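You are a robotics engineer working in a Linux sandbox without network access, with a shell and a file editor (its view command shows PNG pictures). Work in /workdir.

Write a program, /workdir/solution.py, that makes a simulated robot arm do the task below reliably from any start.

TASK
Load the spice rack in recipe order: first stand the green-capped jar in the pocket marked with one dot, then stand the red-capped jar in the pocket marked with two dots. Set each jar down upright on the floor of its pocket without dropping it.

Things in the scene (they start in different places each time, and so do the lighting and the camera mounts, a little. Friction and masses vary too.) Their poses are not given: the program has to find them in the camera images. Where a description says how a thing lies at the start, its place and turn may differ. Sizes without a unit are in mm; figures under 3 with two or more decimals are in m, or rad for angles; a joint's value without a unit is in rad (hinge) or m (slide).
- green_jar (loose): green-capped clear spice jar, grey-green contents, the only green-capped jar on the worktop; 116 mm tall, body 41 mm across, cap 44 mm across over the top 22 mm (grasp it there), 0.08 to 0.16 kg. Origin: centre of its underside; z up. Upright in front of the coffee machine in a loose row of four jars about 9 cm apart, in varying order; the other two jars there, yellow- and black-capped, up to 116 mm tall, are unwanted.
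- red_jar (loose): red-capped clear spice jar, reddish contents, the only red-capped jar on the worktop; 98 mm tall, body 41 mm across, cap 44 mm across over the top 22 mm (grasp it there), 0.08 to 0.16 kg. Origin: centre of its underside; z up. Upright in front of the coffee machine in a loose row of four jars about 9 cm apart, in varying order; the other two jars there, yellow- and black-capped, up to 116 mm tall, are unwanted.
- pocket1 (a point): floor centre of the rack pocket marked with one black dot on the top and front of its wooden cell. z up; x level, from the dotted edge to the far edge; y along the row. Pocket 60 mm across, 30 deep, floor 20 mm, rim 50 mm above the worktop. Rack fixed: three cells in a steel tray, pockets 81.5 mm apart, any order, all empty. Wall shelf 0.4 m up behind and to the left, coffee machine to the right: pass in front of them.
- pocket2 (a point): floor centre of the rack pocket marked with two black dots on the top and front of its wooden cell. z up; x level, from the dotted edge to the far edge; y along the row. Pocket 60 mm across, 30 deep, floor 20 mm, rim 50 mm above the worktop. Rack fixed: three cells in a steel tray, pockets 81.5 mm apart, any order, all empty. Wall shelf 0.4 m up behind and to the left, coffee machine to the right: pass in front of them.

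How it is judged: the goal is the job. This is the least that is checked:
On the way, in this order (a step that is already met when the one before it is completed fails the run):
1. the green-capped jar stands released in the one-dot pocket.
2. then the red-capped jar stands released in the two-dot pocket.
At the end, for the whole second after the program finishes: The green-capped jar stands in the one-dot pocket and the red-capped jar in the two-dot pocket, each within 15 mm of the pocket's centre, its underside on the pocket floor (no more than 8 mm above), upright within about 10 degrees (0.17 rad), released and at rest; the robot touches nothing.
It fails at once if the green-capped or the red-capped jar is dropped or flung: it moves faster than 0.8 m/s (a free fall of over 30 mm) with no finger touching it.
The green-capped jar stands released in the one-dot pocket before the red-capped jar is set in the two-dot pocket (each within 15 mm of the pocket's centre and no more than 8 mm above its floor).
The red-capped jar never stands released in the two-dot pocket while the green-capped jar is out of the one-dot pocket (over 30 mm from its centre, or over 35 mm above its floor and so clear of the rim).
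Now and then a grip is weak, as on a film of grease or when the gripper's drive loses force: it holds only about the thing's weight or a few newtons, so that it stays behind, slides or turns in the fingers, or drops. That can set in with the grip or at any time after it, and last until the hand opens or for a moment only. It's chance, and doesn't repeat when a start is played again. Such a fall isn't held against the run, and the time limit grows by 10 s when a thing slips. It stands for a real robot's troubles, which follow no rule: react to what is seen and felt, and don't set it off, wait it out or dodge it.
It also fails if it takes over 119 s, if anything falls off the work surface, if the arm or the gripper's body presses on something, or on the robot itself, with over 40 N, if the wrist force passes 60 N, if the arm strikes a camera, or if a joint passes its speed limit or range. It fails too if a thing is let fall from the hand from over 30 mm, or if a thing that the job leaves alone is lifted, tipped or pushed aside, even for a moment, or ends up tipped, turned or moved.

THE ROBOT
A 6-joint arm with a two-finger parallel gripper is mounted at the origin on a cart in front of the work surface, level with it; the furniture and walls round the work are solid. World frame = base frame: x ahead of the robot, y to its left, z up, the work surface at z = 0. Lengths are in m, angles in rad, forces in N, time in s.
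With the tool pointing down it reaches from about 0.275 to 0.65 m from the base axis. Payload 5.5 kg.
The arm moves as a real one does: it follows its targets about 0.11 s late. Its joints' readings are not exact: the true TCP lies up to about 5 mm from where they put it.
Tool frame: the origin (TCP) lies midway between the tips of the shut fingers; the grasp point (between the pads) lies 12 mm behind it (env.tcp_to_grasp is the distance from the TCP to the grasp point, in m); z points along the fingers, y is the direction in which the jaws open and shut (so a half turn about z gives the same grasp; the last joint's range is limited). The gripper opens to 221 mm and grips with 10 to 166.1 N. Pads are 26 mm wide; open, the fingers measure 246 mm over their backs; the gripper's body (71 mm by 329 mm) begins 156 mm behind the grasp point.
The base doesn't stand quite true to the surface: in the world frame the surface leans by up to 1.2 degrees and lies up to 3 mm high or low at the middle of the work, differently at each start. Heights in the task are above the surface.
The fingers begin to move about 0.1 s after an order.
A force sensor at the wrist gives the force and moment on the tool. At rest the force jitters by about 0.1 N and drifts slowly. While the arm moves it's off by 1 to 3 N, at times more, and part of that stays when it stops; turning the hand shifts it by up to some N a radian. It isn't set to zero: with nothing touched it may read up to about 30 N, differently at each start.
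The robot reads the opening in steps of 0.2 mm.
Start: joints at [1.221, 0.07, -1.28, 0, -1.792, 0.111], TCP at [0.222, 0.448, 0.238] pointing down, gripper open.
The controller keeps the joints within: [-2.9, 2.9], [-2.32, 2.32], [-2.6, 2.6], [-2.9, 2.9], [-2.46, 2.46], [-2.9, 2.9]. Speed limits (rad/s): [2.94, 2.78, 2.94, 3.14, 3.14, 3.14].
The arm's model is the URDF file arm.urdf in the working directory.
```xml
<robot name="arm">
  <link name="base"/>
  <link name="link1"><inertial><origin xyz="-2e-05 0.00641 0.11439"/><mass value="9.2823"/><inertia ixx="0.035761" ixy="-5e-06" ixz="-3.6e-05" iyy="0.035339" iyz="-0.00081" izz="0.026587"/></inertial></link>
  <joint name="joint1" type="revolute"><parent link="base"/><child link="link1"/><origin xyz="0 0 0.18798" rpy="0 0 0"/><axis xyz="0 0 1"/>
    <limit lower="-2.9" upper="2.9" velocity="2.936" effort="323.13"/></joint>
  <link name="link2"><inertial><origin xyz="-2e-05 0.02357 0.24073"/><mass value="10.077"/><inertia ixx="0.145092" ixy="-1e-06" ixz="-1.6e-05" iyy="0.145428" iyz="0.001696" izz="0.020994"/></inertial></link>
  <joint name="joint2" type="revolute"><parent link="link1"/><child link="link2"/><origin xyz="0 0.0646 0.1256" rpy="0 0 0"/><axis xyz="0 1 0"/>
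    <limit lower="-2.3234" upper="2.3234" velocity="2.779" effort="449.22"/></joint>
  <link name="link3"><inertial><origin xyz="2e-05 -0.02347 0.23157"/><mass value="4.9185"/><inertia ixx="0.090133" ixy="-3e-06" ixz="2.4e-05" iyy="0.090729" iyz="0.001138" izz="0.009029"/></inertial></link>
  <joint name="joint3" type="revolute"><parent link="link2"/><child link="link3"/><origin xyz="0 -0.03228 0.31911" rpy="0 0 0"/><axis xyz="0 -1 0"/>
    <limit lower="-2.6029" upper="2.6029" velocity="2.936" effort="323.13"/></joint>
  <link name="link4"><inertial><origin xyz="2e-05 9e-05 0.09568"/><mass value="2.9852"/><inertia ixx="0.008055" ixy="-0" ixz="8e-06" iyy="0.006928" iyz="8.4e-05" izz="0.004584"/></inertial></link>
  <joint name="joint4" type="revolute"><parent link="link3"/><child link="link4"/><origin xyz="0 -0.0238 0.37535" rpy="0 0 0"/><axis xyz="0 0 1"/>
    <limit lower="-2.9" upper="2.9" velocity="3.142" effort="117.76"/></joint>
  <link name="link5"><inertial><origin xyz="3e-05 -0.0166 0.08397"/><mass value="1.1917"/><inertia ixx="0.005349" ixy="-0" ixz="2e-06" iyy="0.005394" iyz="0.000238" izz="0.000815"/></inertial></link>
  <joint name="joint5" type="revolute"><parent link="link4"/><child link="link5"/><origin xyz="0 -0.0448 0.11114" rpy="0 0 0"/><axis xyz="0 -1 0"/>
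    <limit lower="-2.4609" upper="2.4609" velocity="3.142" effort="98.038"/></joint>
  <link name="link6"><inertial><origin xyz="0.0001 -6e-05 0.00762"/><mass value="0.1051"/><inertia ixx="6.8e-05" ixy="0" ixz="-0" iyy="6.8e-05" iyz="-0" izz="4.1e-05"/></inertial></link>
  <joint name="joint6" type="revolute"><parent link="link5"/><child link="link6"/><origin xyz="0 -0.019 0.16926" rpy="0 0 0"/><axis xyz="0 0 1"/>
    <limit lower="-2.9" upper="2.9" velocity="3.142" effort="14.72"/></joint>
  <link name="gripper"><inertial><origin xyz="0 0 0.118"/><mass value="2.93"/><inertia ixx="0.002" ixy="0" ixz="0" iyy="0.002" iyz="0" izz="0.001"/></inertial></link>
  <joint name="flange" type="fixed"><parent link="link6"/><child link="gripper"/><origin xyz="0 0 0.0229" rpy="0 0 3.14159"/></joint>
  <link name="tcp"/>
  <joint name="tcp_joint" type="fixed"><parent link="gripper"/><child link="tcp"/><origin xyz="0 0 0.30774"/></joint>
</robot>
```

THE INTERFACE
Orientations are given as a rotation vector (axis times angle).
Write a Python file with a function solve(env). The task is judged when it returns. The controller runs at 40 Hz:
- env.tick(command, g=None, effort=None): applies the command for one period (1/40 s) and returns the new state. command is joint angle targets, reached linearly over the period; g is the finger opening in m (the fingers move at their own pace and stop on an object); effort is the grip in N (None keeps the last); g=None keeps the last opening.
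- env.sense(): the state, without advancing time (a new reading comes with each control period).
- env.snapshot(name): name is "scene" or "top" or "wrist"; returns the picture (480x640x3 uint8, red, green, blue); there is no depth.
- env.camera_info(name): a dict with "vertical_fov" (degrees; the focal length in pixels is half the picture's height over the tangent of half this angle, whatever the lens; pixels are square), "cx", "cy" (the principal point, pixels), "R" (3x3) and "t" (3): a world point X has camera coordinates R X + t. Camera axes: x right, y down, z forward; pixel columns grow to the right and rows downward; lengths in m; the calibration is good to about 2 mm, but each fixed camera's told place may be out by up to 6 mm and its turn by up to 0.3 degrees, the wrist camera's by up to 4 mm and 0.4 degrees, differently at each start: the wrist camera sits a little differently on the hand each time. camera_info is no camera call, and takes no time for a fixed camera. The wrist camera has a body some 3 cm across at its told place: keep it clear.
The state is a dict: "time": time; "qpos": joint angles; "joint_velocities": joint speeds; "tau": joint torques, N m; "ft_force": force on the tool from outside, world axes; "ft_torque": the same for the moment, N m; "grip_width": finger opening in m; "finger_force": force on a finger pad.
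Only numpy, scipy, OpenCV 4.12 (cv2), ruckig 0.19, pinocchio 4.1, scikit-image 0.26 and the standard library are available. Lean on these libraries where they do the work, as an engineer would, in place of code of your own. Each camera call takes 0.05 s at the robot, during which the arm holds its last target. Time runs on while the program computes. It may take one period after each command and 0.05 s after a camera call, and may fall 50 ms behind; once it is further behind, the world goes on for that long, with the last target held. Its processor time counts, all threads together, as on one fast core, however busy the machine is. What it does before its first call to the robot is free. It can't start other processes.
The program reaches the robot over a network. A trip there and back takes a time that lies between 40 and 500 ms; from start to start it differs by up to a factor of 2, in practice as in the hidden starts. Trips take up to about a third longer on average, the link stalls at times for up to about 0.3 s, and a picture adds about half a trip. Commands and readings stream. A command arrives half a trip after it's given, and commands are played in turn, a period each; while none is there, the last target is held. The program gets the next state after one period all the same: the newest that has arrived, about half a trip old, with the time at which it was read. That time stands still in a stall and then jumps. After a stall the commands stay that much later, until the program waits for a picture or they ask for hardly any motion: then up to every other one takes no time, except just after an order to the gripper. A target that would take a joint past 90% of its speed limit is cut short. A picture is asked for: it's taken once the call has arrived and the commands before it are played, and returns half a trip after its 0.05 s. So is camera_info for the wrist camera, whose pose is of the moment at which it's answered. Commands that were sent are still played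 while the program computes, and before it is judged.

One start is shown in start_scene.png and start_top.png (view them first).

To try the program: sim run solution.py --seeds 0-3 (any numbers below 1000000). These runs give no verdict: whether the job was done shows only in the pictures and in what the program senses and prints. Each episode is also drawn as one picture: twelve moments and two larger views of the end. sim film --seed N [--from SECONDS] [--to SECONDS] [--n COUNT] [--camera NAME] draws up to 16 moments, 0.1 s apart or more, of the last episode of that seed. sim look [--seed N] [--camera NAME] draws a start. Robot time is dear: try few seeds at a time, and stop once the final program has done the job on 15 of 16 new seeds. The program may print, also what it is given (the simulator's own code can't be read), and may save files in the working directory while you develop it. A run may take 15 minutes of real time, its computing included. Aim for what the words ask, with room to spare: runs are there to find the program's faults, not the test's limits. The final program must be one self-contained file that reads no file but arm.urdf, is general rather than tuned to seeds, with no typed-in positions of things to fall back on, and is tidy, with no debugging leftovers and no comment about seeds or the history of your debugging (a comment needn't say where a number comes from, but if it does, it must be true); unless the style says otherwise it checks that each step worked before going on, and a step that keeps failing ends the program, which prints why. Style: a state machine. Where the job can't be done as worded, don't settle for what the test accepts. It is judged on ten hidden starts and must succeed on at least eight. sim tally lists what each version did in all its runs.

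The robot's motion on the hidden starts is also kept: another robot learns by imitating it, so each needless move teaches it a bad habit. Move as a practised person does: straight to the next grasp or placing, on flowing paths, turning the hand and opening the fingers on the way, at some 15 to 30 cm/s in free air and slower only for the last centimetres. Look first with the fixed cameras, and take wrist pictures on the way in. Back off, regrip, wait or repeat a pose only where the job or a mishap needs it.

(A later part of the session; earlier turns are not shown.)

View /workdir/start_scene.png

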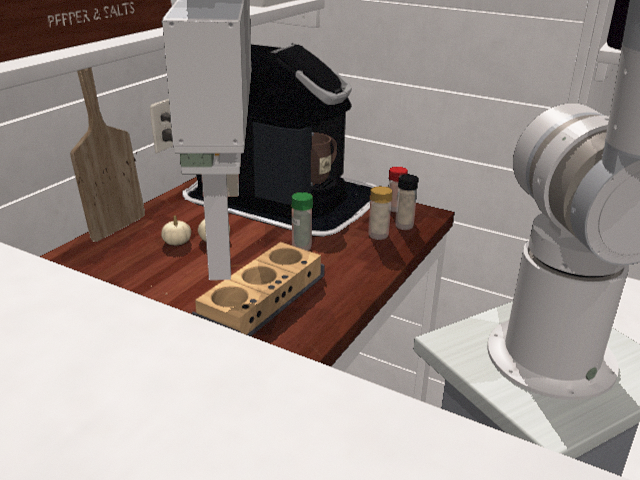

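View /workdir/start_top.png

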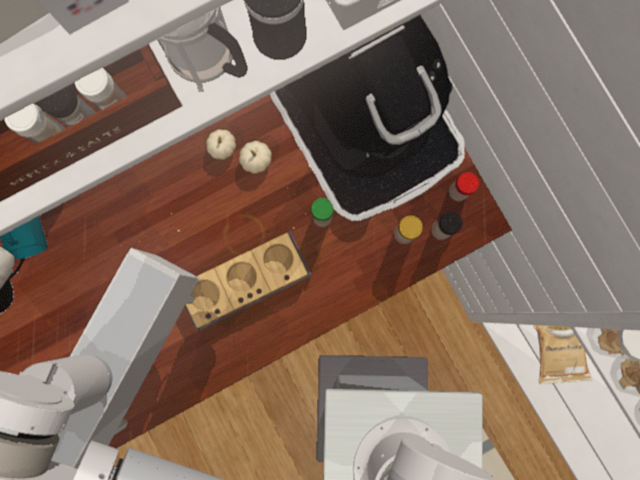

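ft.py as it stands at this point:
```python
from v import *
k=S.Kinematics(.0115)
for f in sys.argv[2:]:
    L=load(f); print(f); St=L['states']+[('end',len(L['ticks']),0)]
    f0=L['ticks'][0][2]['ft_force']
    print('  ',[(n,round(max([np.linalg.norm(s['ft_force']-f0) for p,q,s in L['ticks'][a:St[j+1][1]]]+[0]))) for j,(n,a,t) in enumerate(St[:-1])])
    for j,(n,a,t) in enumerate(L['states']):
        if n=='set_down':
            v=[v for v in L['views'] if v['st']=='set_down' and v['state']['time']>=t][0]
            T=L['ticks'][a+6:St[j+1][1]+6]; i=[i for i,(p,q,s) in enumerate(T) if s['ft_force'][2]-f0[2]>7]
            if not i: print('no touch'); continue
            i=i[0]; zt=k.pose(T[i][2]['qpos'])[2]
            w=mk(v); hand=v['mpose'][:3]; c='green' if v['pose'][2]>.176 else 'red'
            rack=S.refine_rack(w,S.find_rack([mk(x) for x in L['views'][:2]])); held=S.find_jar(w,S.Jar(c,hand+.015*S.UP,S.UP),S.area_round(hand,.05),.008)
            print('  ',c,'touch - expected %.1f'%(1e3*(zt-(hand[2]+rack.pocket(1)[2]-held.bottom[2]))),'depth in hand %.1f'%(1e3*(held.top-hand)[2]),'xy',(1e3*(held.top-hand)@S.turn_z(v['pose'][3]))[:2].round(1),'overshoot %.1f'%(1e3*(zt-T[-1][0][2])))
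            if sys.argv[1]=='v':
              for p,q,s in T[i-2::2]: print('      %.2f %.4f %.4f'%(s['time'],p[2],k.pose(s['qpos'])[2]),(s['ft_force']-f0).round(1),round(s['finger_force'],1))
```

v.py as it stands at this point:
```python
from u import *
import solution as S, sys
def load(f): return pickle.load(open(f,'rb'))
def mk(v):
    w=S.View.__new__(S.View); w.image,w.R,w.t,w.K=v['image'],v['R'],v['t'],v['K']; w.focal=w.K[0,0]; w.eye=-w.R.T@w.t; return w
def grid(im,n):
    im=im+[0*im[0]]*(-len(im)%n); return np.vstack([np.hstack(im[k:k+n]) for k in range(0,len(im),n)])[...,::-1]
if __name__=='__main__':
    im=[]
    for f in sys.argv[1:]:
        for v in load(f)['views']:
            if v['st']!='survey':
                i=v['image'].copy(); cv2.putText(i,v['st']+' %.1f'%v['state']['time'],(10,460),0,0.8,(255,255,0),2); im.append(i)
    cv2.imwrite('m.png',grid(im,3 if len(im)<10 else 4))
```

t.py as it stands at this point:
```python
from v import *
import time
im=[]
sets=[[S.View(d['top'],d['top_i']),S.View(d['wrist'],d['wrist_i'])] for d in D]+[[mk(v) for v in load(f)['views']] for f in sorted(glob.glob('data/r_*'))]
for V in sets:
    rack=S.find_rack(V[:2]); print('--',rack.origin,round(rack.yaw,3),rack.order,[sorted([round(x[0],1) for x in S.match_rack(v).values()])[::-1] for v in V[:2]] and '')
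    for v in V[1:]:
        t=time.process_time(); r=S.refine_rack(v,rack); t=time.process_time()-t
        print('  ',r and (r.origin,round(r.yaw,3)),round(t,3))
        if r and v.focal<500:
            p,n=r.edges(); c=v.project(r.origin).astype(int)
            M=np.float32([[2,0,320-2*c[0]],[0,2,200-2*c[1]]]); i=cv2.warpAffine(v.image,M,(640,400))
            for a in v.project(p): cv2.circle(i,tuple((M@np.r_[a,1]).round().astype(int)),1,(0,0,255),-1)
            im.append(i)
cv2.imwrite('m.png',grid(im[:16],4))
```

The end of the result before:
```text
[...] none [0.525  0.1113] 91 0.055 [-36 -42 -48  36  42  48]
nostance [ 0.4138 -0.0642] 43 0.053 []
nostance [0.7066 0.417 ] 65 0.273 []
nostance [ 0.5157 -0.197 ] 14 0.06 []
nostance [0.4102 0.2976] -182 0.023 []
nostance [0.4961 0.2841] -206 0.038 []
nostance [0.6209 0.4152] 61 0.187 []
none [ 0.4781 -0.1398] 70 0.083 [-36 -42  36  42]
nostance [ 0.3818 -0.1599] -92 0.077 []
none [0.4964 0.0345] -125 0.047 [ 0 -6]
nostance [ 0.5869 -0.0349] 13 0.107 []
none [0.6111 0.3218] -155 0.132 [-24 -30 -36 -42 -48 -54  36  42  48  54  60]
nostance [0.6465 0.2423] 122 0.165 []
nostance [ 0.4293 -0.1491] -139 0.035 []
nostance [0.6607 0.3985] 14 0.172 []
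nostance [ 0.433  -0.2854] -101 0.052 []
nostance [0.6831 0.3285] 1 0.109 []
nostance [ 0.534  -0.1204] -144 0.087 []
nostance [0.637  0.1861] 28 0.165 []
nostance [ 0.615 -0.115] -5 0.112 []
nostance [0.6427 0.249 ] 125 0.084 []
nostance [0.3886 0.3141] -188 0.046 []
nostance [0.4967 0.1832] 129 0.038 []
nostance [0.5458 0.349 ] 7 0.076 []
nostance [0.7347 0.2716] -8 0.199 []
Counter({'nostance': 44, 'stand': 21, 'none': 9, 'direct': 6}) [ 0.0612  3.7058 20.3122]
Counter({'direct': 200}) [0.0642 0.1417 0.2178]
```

```bash
cd /workdir; cat solution.py wrap.py > dev.py; sim run dev.py --seeds 10-17 > o1; grep -E "seed [0-9]+:|peaks|Trouble|Giving|Both|data/|rror" o1;  python ft.py n $(grep -o 'data/r_[0-9]*.pkl' o1) | grep -v survey
```

```text
seed 10: ran (29.42 s, 0.35 s of it while the program computed)
  peaks (forces smoothed over 0.04 s; joint_speed as a share of its limit): {'wrist_N': 20.73, 'joint_speed': 0.28}
    Trouble: the green jar slipped out of the fingers.
    Both jars stand in their pockets.
    data/r_22502522.pkl
seed 11: ran (28.16 s, 0.63 s of it while the program computed)
  peaks (forces smoothed over 0.04 s; joint_speed as a share of its limit): {'wrist_N': 18.64, 'joint_speed': 0.28}
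    Trouble: the green jar slipped out of the fingers.
    Both jars stand in their pockets.
    data/r_22502521.pkl
seed 12: ran (21.43 s, 0.41 s of it while the program computed)
  peaks (forces smoothed over 0.04 s; joint_speed as a share of its limit): {'wrist_N': 18.19, 'joint_speed': 0.24}
    Both jars stand in their pockets.
    data/r_22502522.pkl
seed 13: ran (22.56 s, 0.39 s of it while the program computed)
  peaks (forces smoothed over 0.04 s; joint_speed as a share of its limit): {'wrist_N': 20.79, 'joint_speed': 0.24}
    Both jars stand in their pockets.
    data/r_22502521.pkl
seed 14: ran (25.33 s, 0.28 s of it while the program computed)
  peaks (forces smoothed over 0.04 s; joint_speed as a share of its limit): {'wrist_N': 20.77, 'joint_speed': 0.22}
    Trouble: the red jar slipped out of the fingers.
    Trouble: the red jar and the rack were not both in sight.
    Trouble: the red jar and the rack were not both in sight.
    Trouble: the red jar and the rack were not both in sight.
    Trouble: the red jar and the rack were not both in sight.
    Giving up: the red jar and the rack were not both in sight, 4 times.
    data/r_22515639.pkl
seed 15: ran (6.3 s, 0.29 s of it while the program computed)
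  peaks (forces smoothed over 0.04 s; joint_speed as a share of its limit): {'wrist_N': 0.06, 'joint_speed': 0.0}
    Trouble: the red jar was not found.
    Trouble: the red jar was not found.
    Trouble: the red jar was not found.
    Trouble: the red jar was not found.
    Giving up: the red jar was not found, 4 times.
    data/r_22517069.pkl
seed 16: ran (21.92 s, 0.32 s of it while the program computed)
  peaks (forces smoothed over 0.04 s; joint_speed as a share of its limit): {'wrist_N': 21.85, 'joint_speed': 0.25}
    Trouble: the red jar and the rack were not both in sight.
    Trouble: the red jar and the rack were not both in sight.
    Trouble: the red jar and the rack were not both in sight.
    Trouble: the red jar and the rack were not both in sight.
    Giving up: the red jar and the rack were not both in sight, 4 times.
    data/r_22524182.pkl
seed 17: ran (24.38 s, 0.35 s of it while the program computed)
  peaks (forces smoothed over 0.04 s; joint_speed as a share of its limit): {'wrist_N': 20.58, 'joint_speed': 0.28}
    Trouble: the red jar slipped out of the fingers.
    Both jars stand in their pockets.
    data/r_22524144.pkl
data/r_22502522.pkl
Traceback (most recent call last):
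  File "/workdir/ft.py", line 15, in <module>
    print('  ',c,'touch - expected %.1f'%(1e3*(zt-(hand[2]+rack.pocket(1)[2]-held.bottom[2]))),'depth in hand %.1f'%(1e3*(held.top-hand)[2]),'xy',(1e3*(held.top-hand)@S.turn_z(v['pose'][3]))[:2].round(1),'overshoot %.1f'%(1e3*(zt-T[-1][0][2])))
                                                                             ^^^^^^^^^^^
AttributeError: 'NoneType' object has no attribute 'bottom'
```

```bash
cd /workdir; sed -i "s/name = 'data\/r_%d.pkl' % .*/name = 'data\/r_%d.pkl' % int.from_bytes(_os.urandom(4))/" wrap.py; sed -n '/seed 10:/,/seed 12:/p;/seed 14:/,/seed 15:/p;/seed 17:/,$p' o1 | cut -c1-130; cat > t.py <<'E'
from v import *
im=[]
for f,i in [('data/r_22515639.pkl',-1),('data/r_22517069.pkl',0),('data/r_22524182.pkl',-1)]:
    V=load(f)['views']; im.append(V[i]['image'])
im+=[ (S.colour_mask(i,'red')[...,None]*np.ones(3)*255).astype('u1') for i in im]
cv2.imwrite('m.png',grid(im,3))
E
python t.py
```

View /workdir/m.png

```text
seed 10: ran (29.42 s, 0.35 s of it while the program computed)
  peaks (forces smoothed over 0.04 s; joint_speed as a share of its limit): {'wrist_N': 20.73, 'joint_speed': 0.28}
  printed:
      1.2 survey    pose [0.2222 0.4476 0.2494] [64. -0.] w 0.2211 ff 0.0 fz 7.4 [0.4192 0.1219 0.116 ] 
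      3.2 reach     pose [0.4192 0.1219 0.161 ] [52.  4.] w 0.0625 ff 0.0 fz 6.2 [0.4192 0.1219 0.116 ] 
      5.3 grasp     pose [0.411  0.1218 0.1024] [52.  4.] w 0.0432 ff 25.5 fz 7.7 [0.411  0.1218 0.1174] 
    Trouble: the green jar slipped out of the fingers.
      6.4 carry     pose [0.379  0.2151 0.1754] [52.  4.] w 0.0005 ff 0.0 fz 9.7 [0.411  0.1218 0.1174] 
      7.6 recover   pose [0.379  0.2151 0.1754] [52.  4.] w 0.0618 ff 0.0 fz 7.6 [0.4157 0.1246 0.116 ] 
      9.5 reach     pose [0.4157 0.1246 0.161 ] [52.  4.] w 0.0620 ff 0.0 fz 7.6 [0.4157 0.1246 0.116 ] 
     11.6 grasp     pose [0.4088 0.1238 0.1031] [52.  4.] w 0.0432 ff 25.4 fz 7.9 [0.4088 0.1238 0.1181] 
     13.4 carry     pose [0.4216 0.3738 0.1754] [52.  4.] w 0.0432 ff 25.0 fz 7.1 [0.4088 0.1238 0.1181] 
     15.7 set_down  pose [0.4232 0.3734 0.1172] [52.  4.] w 0.0435 ff 10.0 fz 25.1 [0.4088 0.1238 0.1181] [0.4199 0.3761 0.1361]
     16.4 release   pose [0.4232 0.3734 0.1172] [52.  4.] w 0.0620 ff 0.0 fz 7.2 [ 0.4781 -0.0865  0.098 ] 
     19.3 reach     pose [ 0.4781 -0.0865  0.143 ] [-24.  12.] w 0.0620 ff 0.0 fz 7.2 [ 0.4781 -0.0865  0.098 ] 
     21.4 grasp     pose [ 0.4846 -0.0842  0.08  ] [-24.  12.] w 0.0432 ff 25.0 fz 6.9 [ 0.4846 -0.0842  0.095 ] 
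     23.8 carry     pose [0.4559 0.303  0.1611] [-12.  12.] w 0.0432 ff 25.0 fz 6.6 [ 0.4846 -0.0842  0.095 ] 
     26.2 set_down  pose [0.4591 0.3028 0.0966] [-12.  12.] w 0.0435 ff 10.0 fz 27.5 [ 0.4846 -0.0842  0.095 ] [0.4598 0.3063 0.12
     27.1 release   pose [0.4591 0.3028 0.0966] [-12.  12.] w 0.0620 ff 0.0 fz 7.3 None 
     27.8 withdraw  pose [0.4591 0.3028 0.1546] [-12.  12.] w 0.0620 ff 0.0 fz 6.7 None 
    Both jars stand in their pockets.
    data/r_22502522.pkl
seed 11: ran (28.16 s, 0.63 s of it while the program computed)
  peaks (forces smoothed over 0.04 s; joint_speed as a share of its limit): {'wrist_N': 18.64, 'joint_speed': 0.28}
  printed:
      0.8 survey    pose [0.2222 0.4476 0.2494] [64. -0.] w 0.2211 ff 0.0 fz -4.4 [ 0.4818 -0.0105  0.116 ] 
      3.5 reach     pose [ 0.4818 -0.0105  0.161 ] [32.  4.] w 0.0620 ff 0.0 fz -3.9 [ 0.4818 -0.0105  0.116 ] 
      5.2 grasp     pose [ 0.4861 -0.0112  0.1004] [32.  4.] w 0.0432 ff 25.0 fz -4.8 [ 0.4861 -0.0112  0.1154] 
    Trouble: the green jar slipped out of the fingers.
      6.1 carry     pose [0.483  0.0195 0.2121] [32.  4.] w 0.0005 ff 0.0 fz -0.8 [ 0.4861 -0.0112  0.1154] 
      7.1 recover   pose [0.483  0.0195 0.2121] [32.  4.] w 0.0616 ff 0.0 fz -4.4 [ 0.484  -0.0092  0.116 ] 
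      8.5 reach     pose [ 0.484  -0.0092  0.161 ] [32.  4.] w 0.0620 ff 0.0 fz -6.7 [ 0.484  -0.0092  0.116 ] 
     10.3 grasp     pose [ 0.4859 -0.0114  0.1001] [32.  4.] w 0.0432 ff 25.0 fz -4.5 [ 0.4859 -0.0114  0.1151] 
     12.8 carry     pose [0.4533 0.3209 0.1778] [32.  4.] w 0.0432 ff 25.0 fz -5.1 [ 0.4859 -0.0114  0.1151] 
     14.6 set_down  pose [0.4531 0.3252 0.1116] [32.  4.] w 0.0435 ff 10.0 fz 13.5 [ 0.4859 -0.0114  0.1151] [0.4541 0.3234 0.1288
     15.2 release   pose [0.4531 0.3252 0.1116] [32.  4.] w 0.0618 ff 0.0 fz -4.3 [ 0.4864 -0.0918  0.098 ] 
     18.0 reach     pose [ 0.4864 -0.0918  0.143 ] [-24.  16.] w 0.0620 ff 0.0 fz -4.8 [ 0.4864 -0.0918  0.098 ] 
     19.8 grasp     pose [ 0.4827 -0.0896  0.0811] [-24.  16.] w 0.0432 ff 25.0 fz -5.0 [ 0.4827 -0.0896  0.0961] 
     23.1 carry     pose [0.3857 0.4713 0.1538] [-8. 16.] w 0.0432 ff 25.0 fz -7.3 [ 0.4827 -0.0896  0.0961] 
     25.4 set_down  pose [0.3848 0.473  0.0924] [-8. 16.] w 0.0435 ff 10.0 fz 8.9 [ 0.4827 -0.0896  0.0961] [0.3851 0.4718 0.1132]
     26.0 release   pose [0.3848 0.473  0.0924] [-8. 16.] w 0.0618 ff 0.0 fz -4.6 None 
     26.7 withdraw  pose [0.3848 0.473  0.1504] [-8. 16.] w 0.0620 ff 0.0 fz -3.8 None 
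    Both jars stand in their pockets.
    data/r_22502521.pkl
seed 12: ran (21.43 s, 0.41 s of it while the program computed)
seed 14: ran (25.33 s, 0.28 s of it while the program computed)
  peaks (forces smoothed over 0.04 s; joint_speed as a share of its limit): {'wrist_N': 20.77, 'joint_speed': 0.22}
  printed:
      1.1 survey    pose [0.2222 0.4476 0.2494] [64. -0.] w 0.2211 ff 0.0 fz -2.1 [0.4915 0.2168 0.116 ] 
      3.3 reach     pose [0.4915 0.2168 0.161 ] [ 4. -0.] w 0.0620 ff 0.0 fz -2.2 [0.4915 0.2168 0.116 ] 
      5.3 grasp     pose [0.4887 0.21   0.103 ] [ 4. -0.] w 0.0435 ff 24.8 fz -0.4 [0.4887 0.21   0.118 ] 
      6.8 carry     pose [0.3703 0.3617 0.1787] [ 4. -0.] w 0.0432 ff 25.0 fz -5.4 [0.4887 0.21   0.118 ] 
      8.9 set_down  pose [0.3701 0.3632 0.1169] [ 4. -0.] w 0.0435 ff 10.0 fz 17.9 [0.4887 0.21   0.118 ] [0.3699 0.3628 0.133 ]
      9.6 release   pose [0.3701 0.3632 0.1169] [ 4. -0.] w 0.0620 ff 0.0 fz -1.9 [0.4476 0.0131 0.098 ] 
     11.8 reach     pose [0.4476 0.0131 0.143 ] [ 4. -0.] w 0.0620 ff 0.0 fz -1.6 [0.4476 0.0131 0.098 ] 
     13.8 grasp     pose [0.4451 0.0145 0.0834] [4. 0.] w 0.0432 ff 25.0 fz -0.1 [0.4451 0.0145 0.0984] 
    Trouble: the red jar slipped out of the fingers.
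     14.9 carry     pose [0.4386 0.0839 0.158 ] [4. 0.] w 0.0005 ff 0.0 fz 0.4 [0.4451 0.0145 0.0984] 
     16.0 recover   pose [0.4386 0.0839 0.158 ] [4. 0.] w 0.0618 ff 0.0 fz -1.9 [0.4441 0.0136 0.098 ] 
     17.7 reach     pose [0.4441 0.0136 0.143 ] [4. 0.] w 0.0620 ff 0.0 fz -1.7 [0.4441 0.0136 0.098 ] 
     19.8 grasp     pose [0.445  0.0152 0.084 ] [4. 0.] w 0.0432 ff 25.0 fz -2.2 [0.445  0.0152 0.099 ] 
     21.6 carry     pose [0.4184 0.2973 0.158 ] [4. 0.] w 0.0432 ff 25.0 fz -4.0 [0.445  0.0152 0.099 ] 
    Trouble: the red jar and the rack were not both in sight.
     22.2 set_down  pose [0.4184 0.2973 0.158 ] [4. 0.] w 0.0432 ff 25.0 fz -3.3 [0.445  0.0152 0.099 ] [0.4184 0.2973 0.115 ]
    Trouble: the red jar and the rack were not both in sight.
     22.8 set_down  pose [0.4184 0.2973 0.158 ] [4. 0.] w 0.0432 ff 25.0 fz -3.6 [0.445  0.0152 0.099 ] [0.4184 0.2973 0.115 ]
    Trouble: the red jar and the rack were not both in sight.
     23.3 set_down  pose [0.4184 0.2973 0.158 ] [4. 0.] w 0.0432 ff 25.0 fz -3.3 [0.445  0.0152 0.099 ] [0.4184 0.2973 0.115 ]
    Trouble: the red jar and the rack were not both in sight.
    Giving up: the red jar and the rack were not both in sight, 4 times.
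    data/r_22515639.pkl
seed 15: ran (6.3 s, 0.29 s of it while the program computed)
seed 17: ran (24.38 s, 0.35 s of it while the program computed)
  peaks (forces smoothed over 0.04 s; joint_speed as a share of its limit): {'wrist_N': 20.58, 'joint_speed': 0.28}
  printed:
      0.8 survey    pose [0.2222 0.4476 0.2494] [64. -0.] w 0.2211 ff 0.0 fz -3.3 [0.4316 0.1684 0.116 ] 
      3.0 reach     pose [0.4316 0.1684 0.161 ] [ 4. 12.] w 0.0620 ff 0.0 fz -2.7 [0.4316 0.1684 0.116 ] 
      4.8 grasp     pose [0.4367 0.1647 0.1047] [ 4. 12.] w 0.0435 ff 25.0 fz -3.8 [0.4367 0.1647 0.1197] 
      5.9 carry     pose [0.5278 0.2141 0.1815] [ 4. 12.] w 0.0435 ff 25.0 fz -3.3 [0.4367 0.1647 0.1197] 
      8.0 set_down  pose [0.5266 0.2162 0.1222] [ 4. 12.] w 0.0435 ff 10.0 fz 10.4 [0.4367 0.1647 0.1197] [0.5277 0.2174 0.1429]
      8.7 release   pose [0.5266 0.2162 0.1222] [ 4. 12.] w 0.0618 ff 0.0 fz -2.6 [4.878e-01 2.000e-04 9.800e-02] 
     10.4 reach     pose [4.878e-01 2.000e-04 1.430e-01] [12.  8.] w 0.0620 ff 0.0 fz -2.6 [4.878e-01 2.000e-04 9.800e-02] 
     12.2 grasp     pose [0.485  0.002  0.0807] [12.  8.] w 0.0432 ff 25.0 fz -2.3 [0.485  0.002  0.0957] 
    Trouble: the red jar slipped out of the fingers.
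     13.2 carry     pose [0.4806 0.046  0.1679] [12.  8.] w 0.0005 ff 0.0 fz 0.4 [0.485  0.002  0.0957] 
     14.1 recover   pose [0.4806 0.046  0.1679] [12.  8.] w 0.0618 ff 0.0 fz -3.0 [0.4922 0.0043 0.098 ] 
     15.5 reach     pose [0.4922 0.0043 0.143 ] [12.  8.] w 0.0620 ff 0.0 fz -3.4 [0.4922 0.0043 0.098 ] 
     17.4 grasp     pose [0.4864 0.0029 0.0818] [12.  8.] w 0.0432 ff 25.0 fz -2.6 [0.4864 0.0029 0.0968] 
     19.5 carry     pose [0.449  0.3601 0.1679] [12.  8.] w 0.0432 ff 25.0 fz -4.4 [0.4864 0.0029 0.0968] 
     21.6 set_down  pose [0.4464 0.3588 0.1021] [12.  8.] w 0.0435 ff 9.9 fz 17.6 [0.4864 0.0029 0.0968] [0.4484 0.3596 0.1255]
     22.2 release   pose [0.4464 0.3588 0.1021] [12.  8.] w 0.0618 ff 0.0 fz -2.8 None 
     22.9 withdraw  pose [0.4464 0.3588 0.1601] [12.  8.] w 0.0620 ff 0.0 fz -2.0 None 
    Both jars stand in their pockets.
    data/r_22524144.pkl
seed 10 drawn, picture: /workdir/pics/film_26_10.png
seed 11 drawn, picture: /workdir/pics/film_26_11.png
seed 12 drawn, picture: /workdir/pics/film_26_12.png
seed 13 drawn, picture: /workdir/pics/film_26_13.png
seed 14 drawn, picture: /workdir/pics/film_26_14.png
seed 15 drawn, picture: /workdir/pics/film_26_15.png
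seed 16 drawn, picture: /workdir/pics/film_26_16.png
seed 17 drawn, picture: /workdir/pics/film_26_17.png
8 run
```

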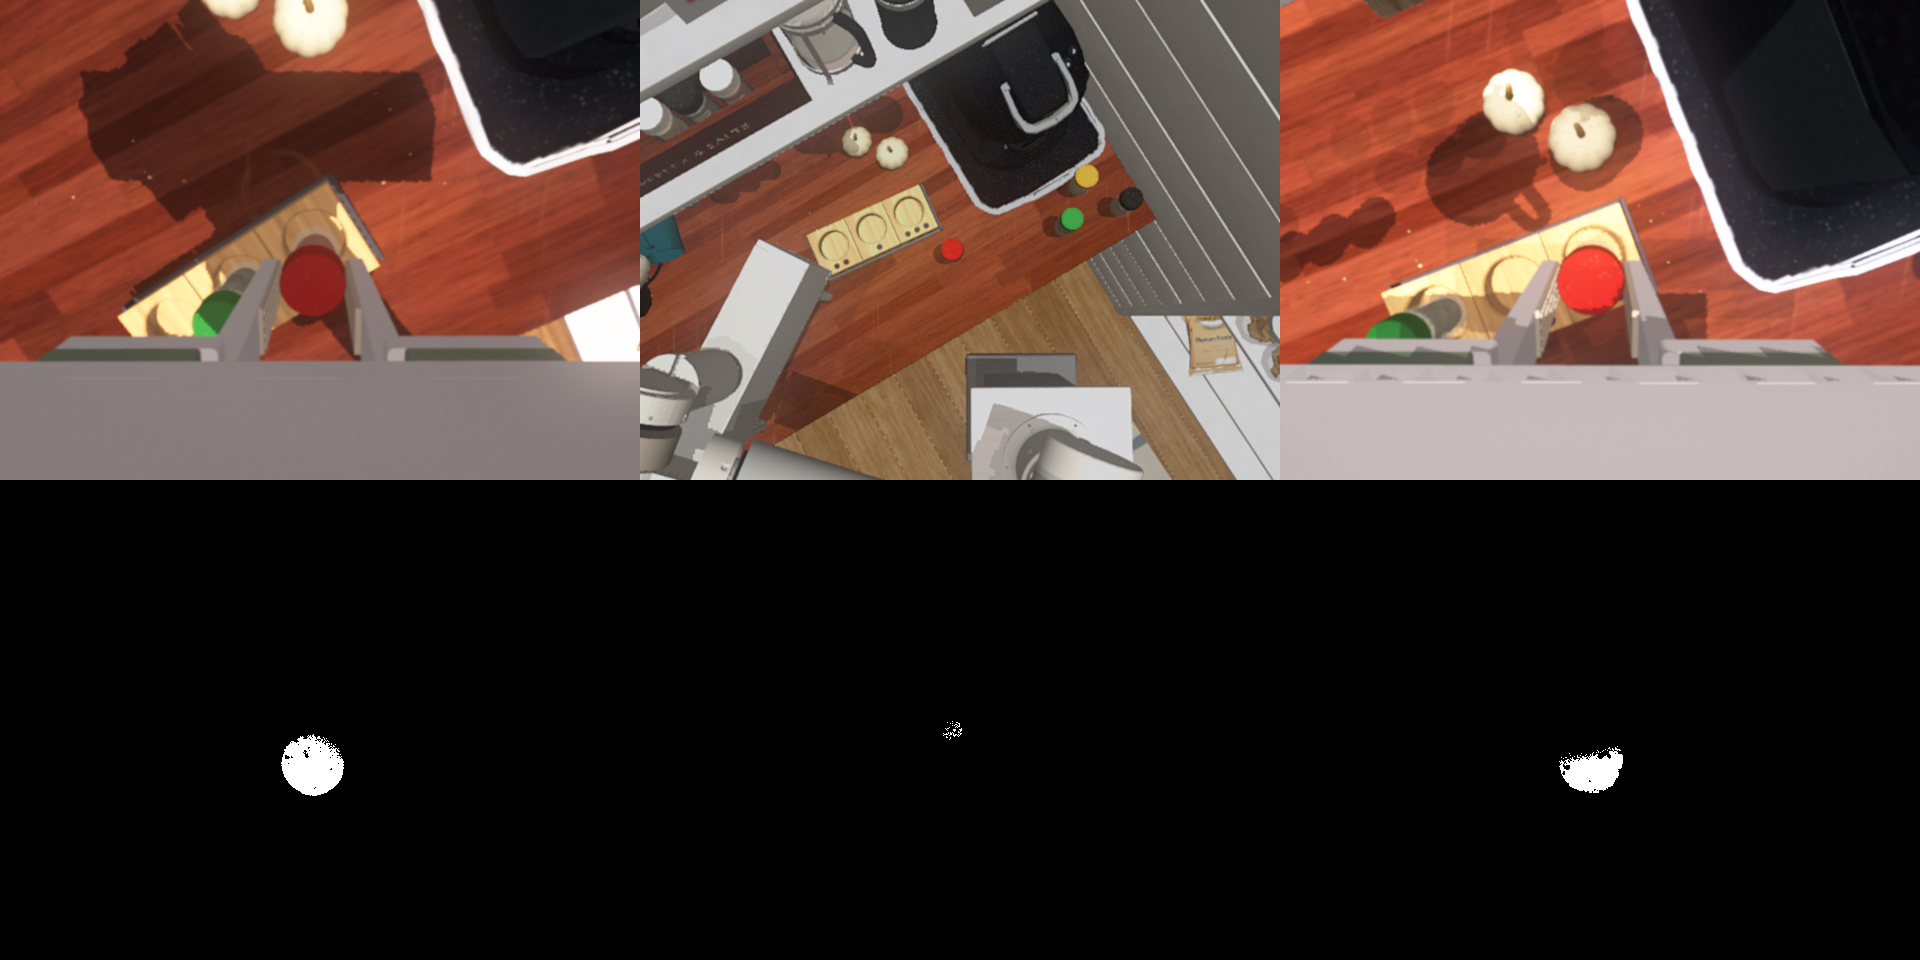

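```bash
cd /workdir; cat > t.py <<'E'
from v import *
P=np.zeros((900,1500,3),'u1')+255
rows=[]
ims=[(f,v['cam'],v['image']) for f in sorted(glob.glob('data/r_*')) for v in load(f)['views']]+[('l','top',cv2.imread(f)[...,::-1].copy()) for f in glob.glob('pics/look_*.png') if '_7' not in f]
for f,cam,im in ims:
    I=cv2.GaussianBlur(im.astype('f4'),(0,0),1); r,g,b=np.moveaxis(I,-1,0)+1
    x=g/r; y=(g-b)/r
    m=((x+1.0*y<0.33)&(r>50)).astype('u1'); m=cv2.morphologyEx(m,cv2.MORPH_OPEN,np.ones((5,5)))
    n,lab,st,c=cv2.connectedComponentsWithStats(m)
    cap=np.zeros_like(m)
    if n>1:
        k=1+st[1:,4].argmax(); cv2.fillConvexPoly(cap,cv2.convexHull(np.argwhere(lab==k)[:,::-1].astype('i4')),1)
    wt=(x<0.58)&(r>50)&(cv2.dilate(cap,np.ones((15,15)))==0)
    cap=cv2.erode(cap,np.ones((3,3)))>0
    s=x+y*0.8
    if cap.sum()>50: rows.append((np.percentile(s[cap],[50,97]).round(2),np.percentile(s[wt],[0.02,0.5,5,50]).round(2),cam,f,int(cap.sum())))
    for mm,col in ((wt,(0,0,0)),(cap,(0,0,255))):
        idx=np.argwhere(mm); 
        if len(idx)==0: continue
        idx=idx[np.random.randint(len(idx),size=3000 if col[2]==0 else 200)]
        X=(x[tuple(idx.T)]*2400).astype(int).clip(0,1499);Y=(700-y[tuple(idx.T)]*2400).astype(int).clip(0,899); P[Y,X]=col
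for a in np.arange(0,.6,.1): cv2.line(P,(int(a*2400),0),(int(a*2400),900),(0,200,0)); cv2.line(P,(0,int(700-a*2400)),(1500,int(700-a*2400)),(0,200,0))
cv2.imwrite('m.png',P)
for r in sorted(rows,key=lambda r:r[1][1]-r[0][0])[:14]: print(*r)
print(); 
for r in sorted(rows,key=lambda r:-r[0][0])[:8]: print(*r)
E
python t.py
```

View /workdir/m.png

```text
[0.28 1.  ] [0.45 0.46 0.47 0.53] wrist data/r_22524144.pkl 1567
[0.28 0.32] [0.34 0.48 0.5  0.56] wrist data/r_22524182.pkl 2068
[0.28 0.32] [0.34 0.48 0.5  0.56] wrist data/r_22524182.pkl 2061
[0.28 0.32] [0.34 0.48 0.5  0.56] wrist data/r_22524182.pkl 2067
[0.28 0.32] [0.34 0.48 0.5  0.56] wrist data/r_22524182.pkl 2136
[0.31 0.33] [0.49 0.51 0.52 0.58] wrist data/r_22515639.pkl 1396
[0.27 0.31] [0.45 0.48 0.49 0.55] wrist data/r_22515639.pkl 2772
[0.27 0.31] [0.45 0.48 0.49 0.55] wrist data/r_22515639.pkl 2764
[0.27 0.31] [0.47 0.48 0.49 0.55] wrist data/r_22515639.pkl 2771
[0.27 0.31] [0.45 0.48 0.49 0.55] wrist data/r_22515639.pkl 2746
[0.24 0.27] [0.47 0.48 0.49 0.53] wrist data/r_22125257.pkl 3212
[0.22 0.25] [0.46 0.47 0.48 0.52] wrist data/r_22125257.pkl 3346
[0.23 0.27] [0.48 0.49 0.51 0.57] wrist data/r_22524182.pkl 1428
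[0.16 0.2 ] [0.43 0.44 0.45 0.5 ] wrist data/r_22253512.pkl 1291

[0.31 0.33] [0.49 0.51 0.52 0.58] wrist data/r_22515639.pkl 1396
[0.28 1.  ] [0.45 0.46 0.47 0.53] wrist data/r_22524144.pkl 1567
[0.28 0.32] [0.34 0.48 0.5  0.56] wrist data/r_22524182.pkl 2068
[0.28 0.32] [0.34 0.48 0.5  0.56] wrist data/r_22524182.pkl 2061
[0.28 0.32] [0.34 0.48 0.5  0.56] wrist data/r_22524182.pkl 2067
[0.28 0.32] [0.34 0.48 0.5  0.56] wrist data/r_22524182.pkl 2136
[0.27 0.31] [0.45 0.48 0.49 0.55] wrist data/r_22515639.pkl 2772
[0.27 0.31] [0.45 0.48 0.49 0.55] wrist data/r_22515639.pkl 2764
```

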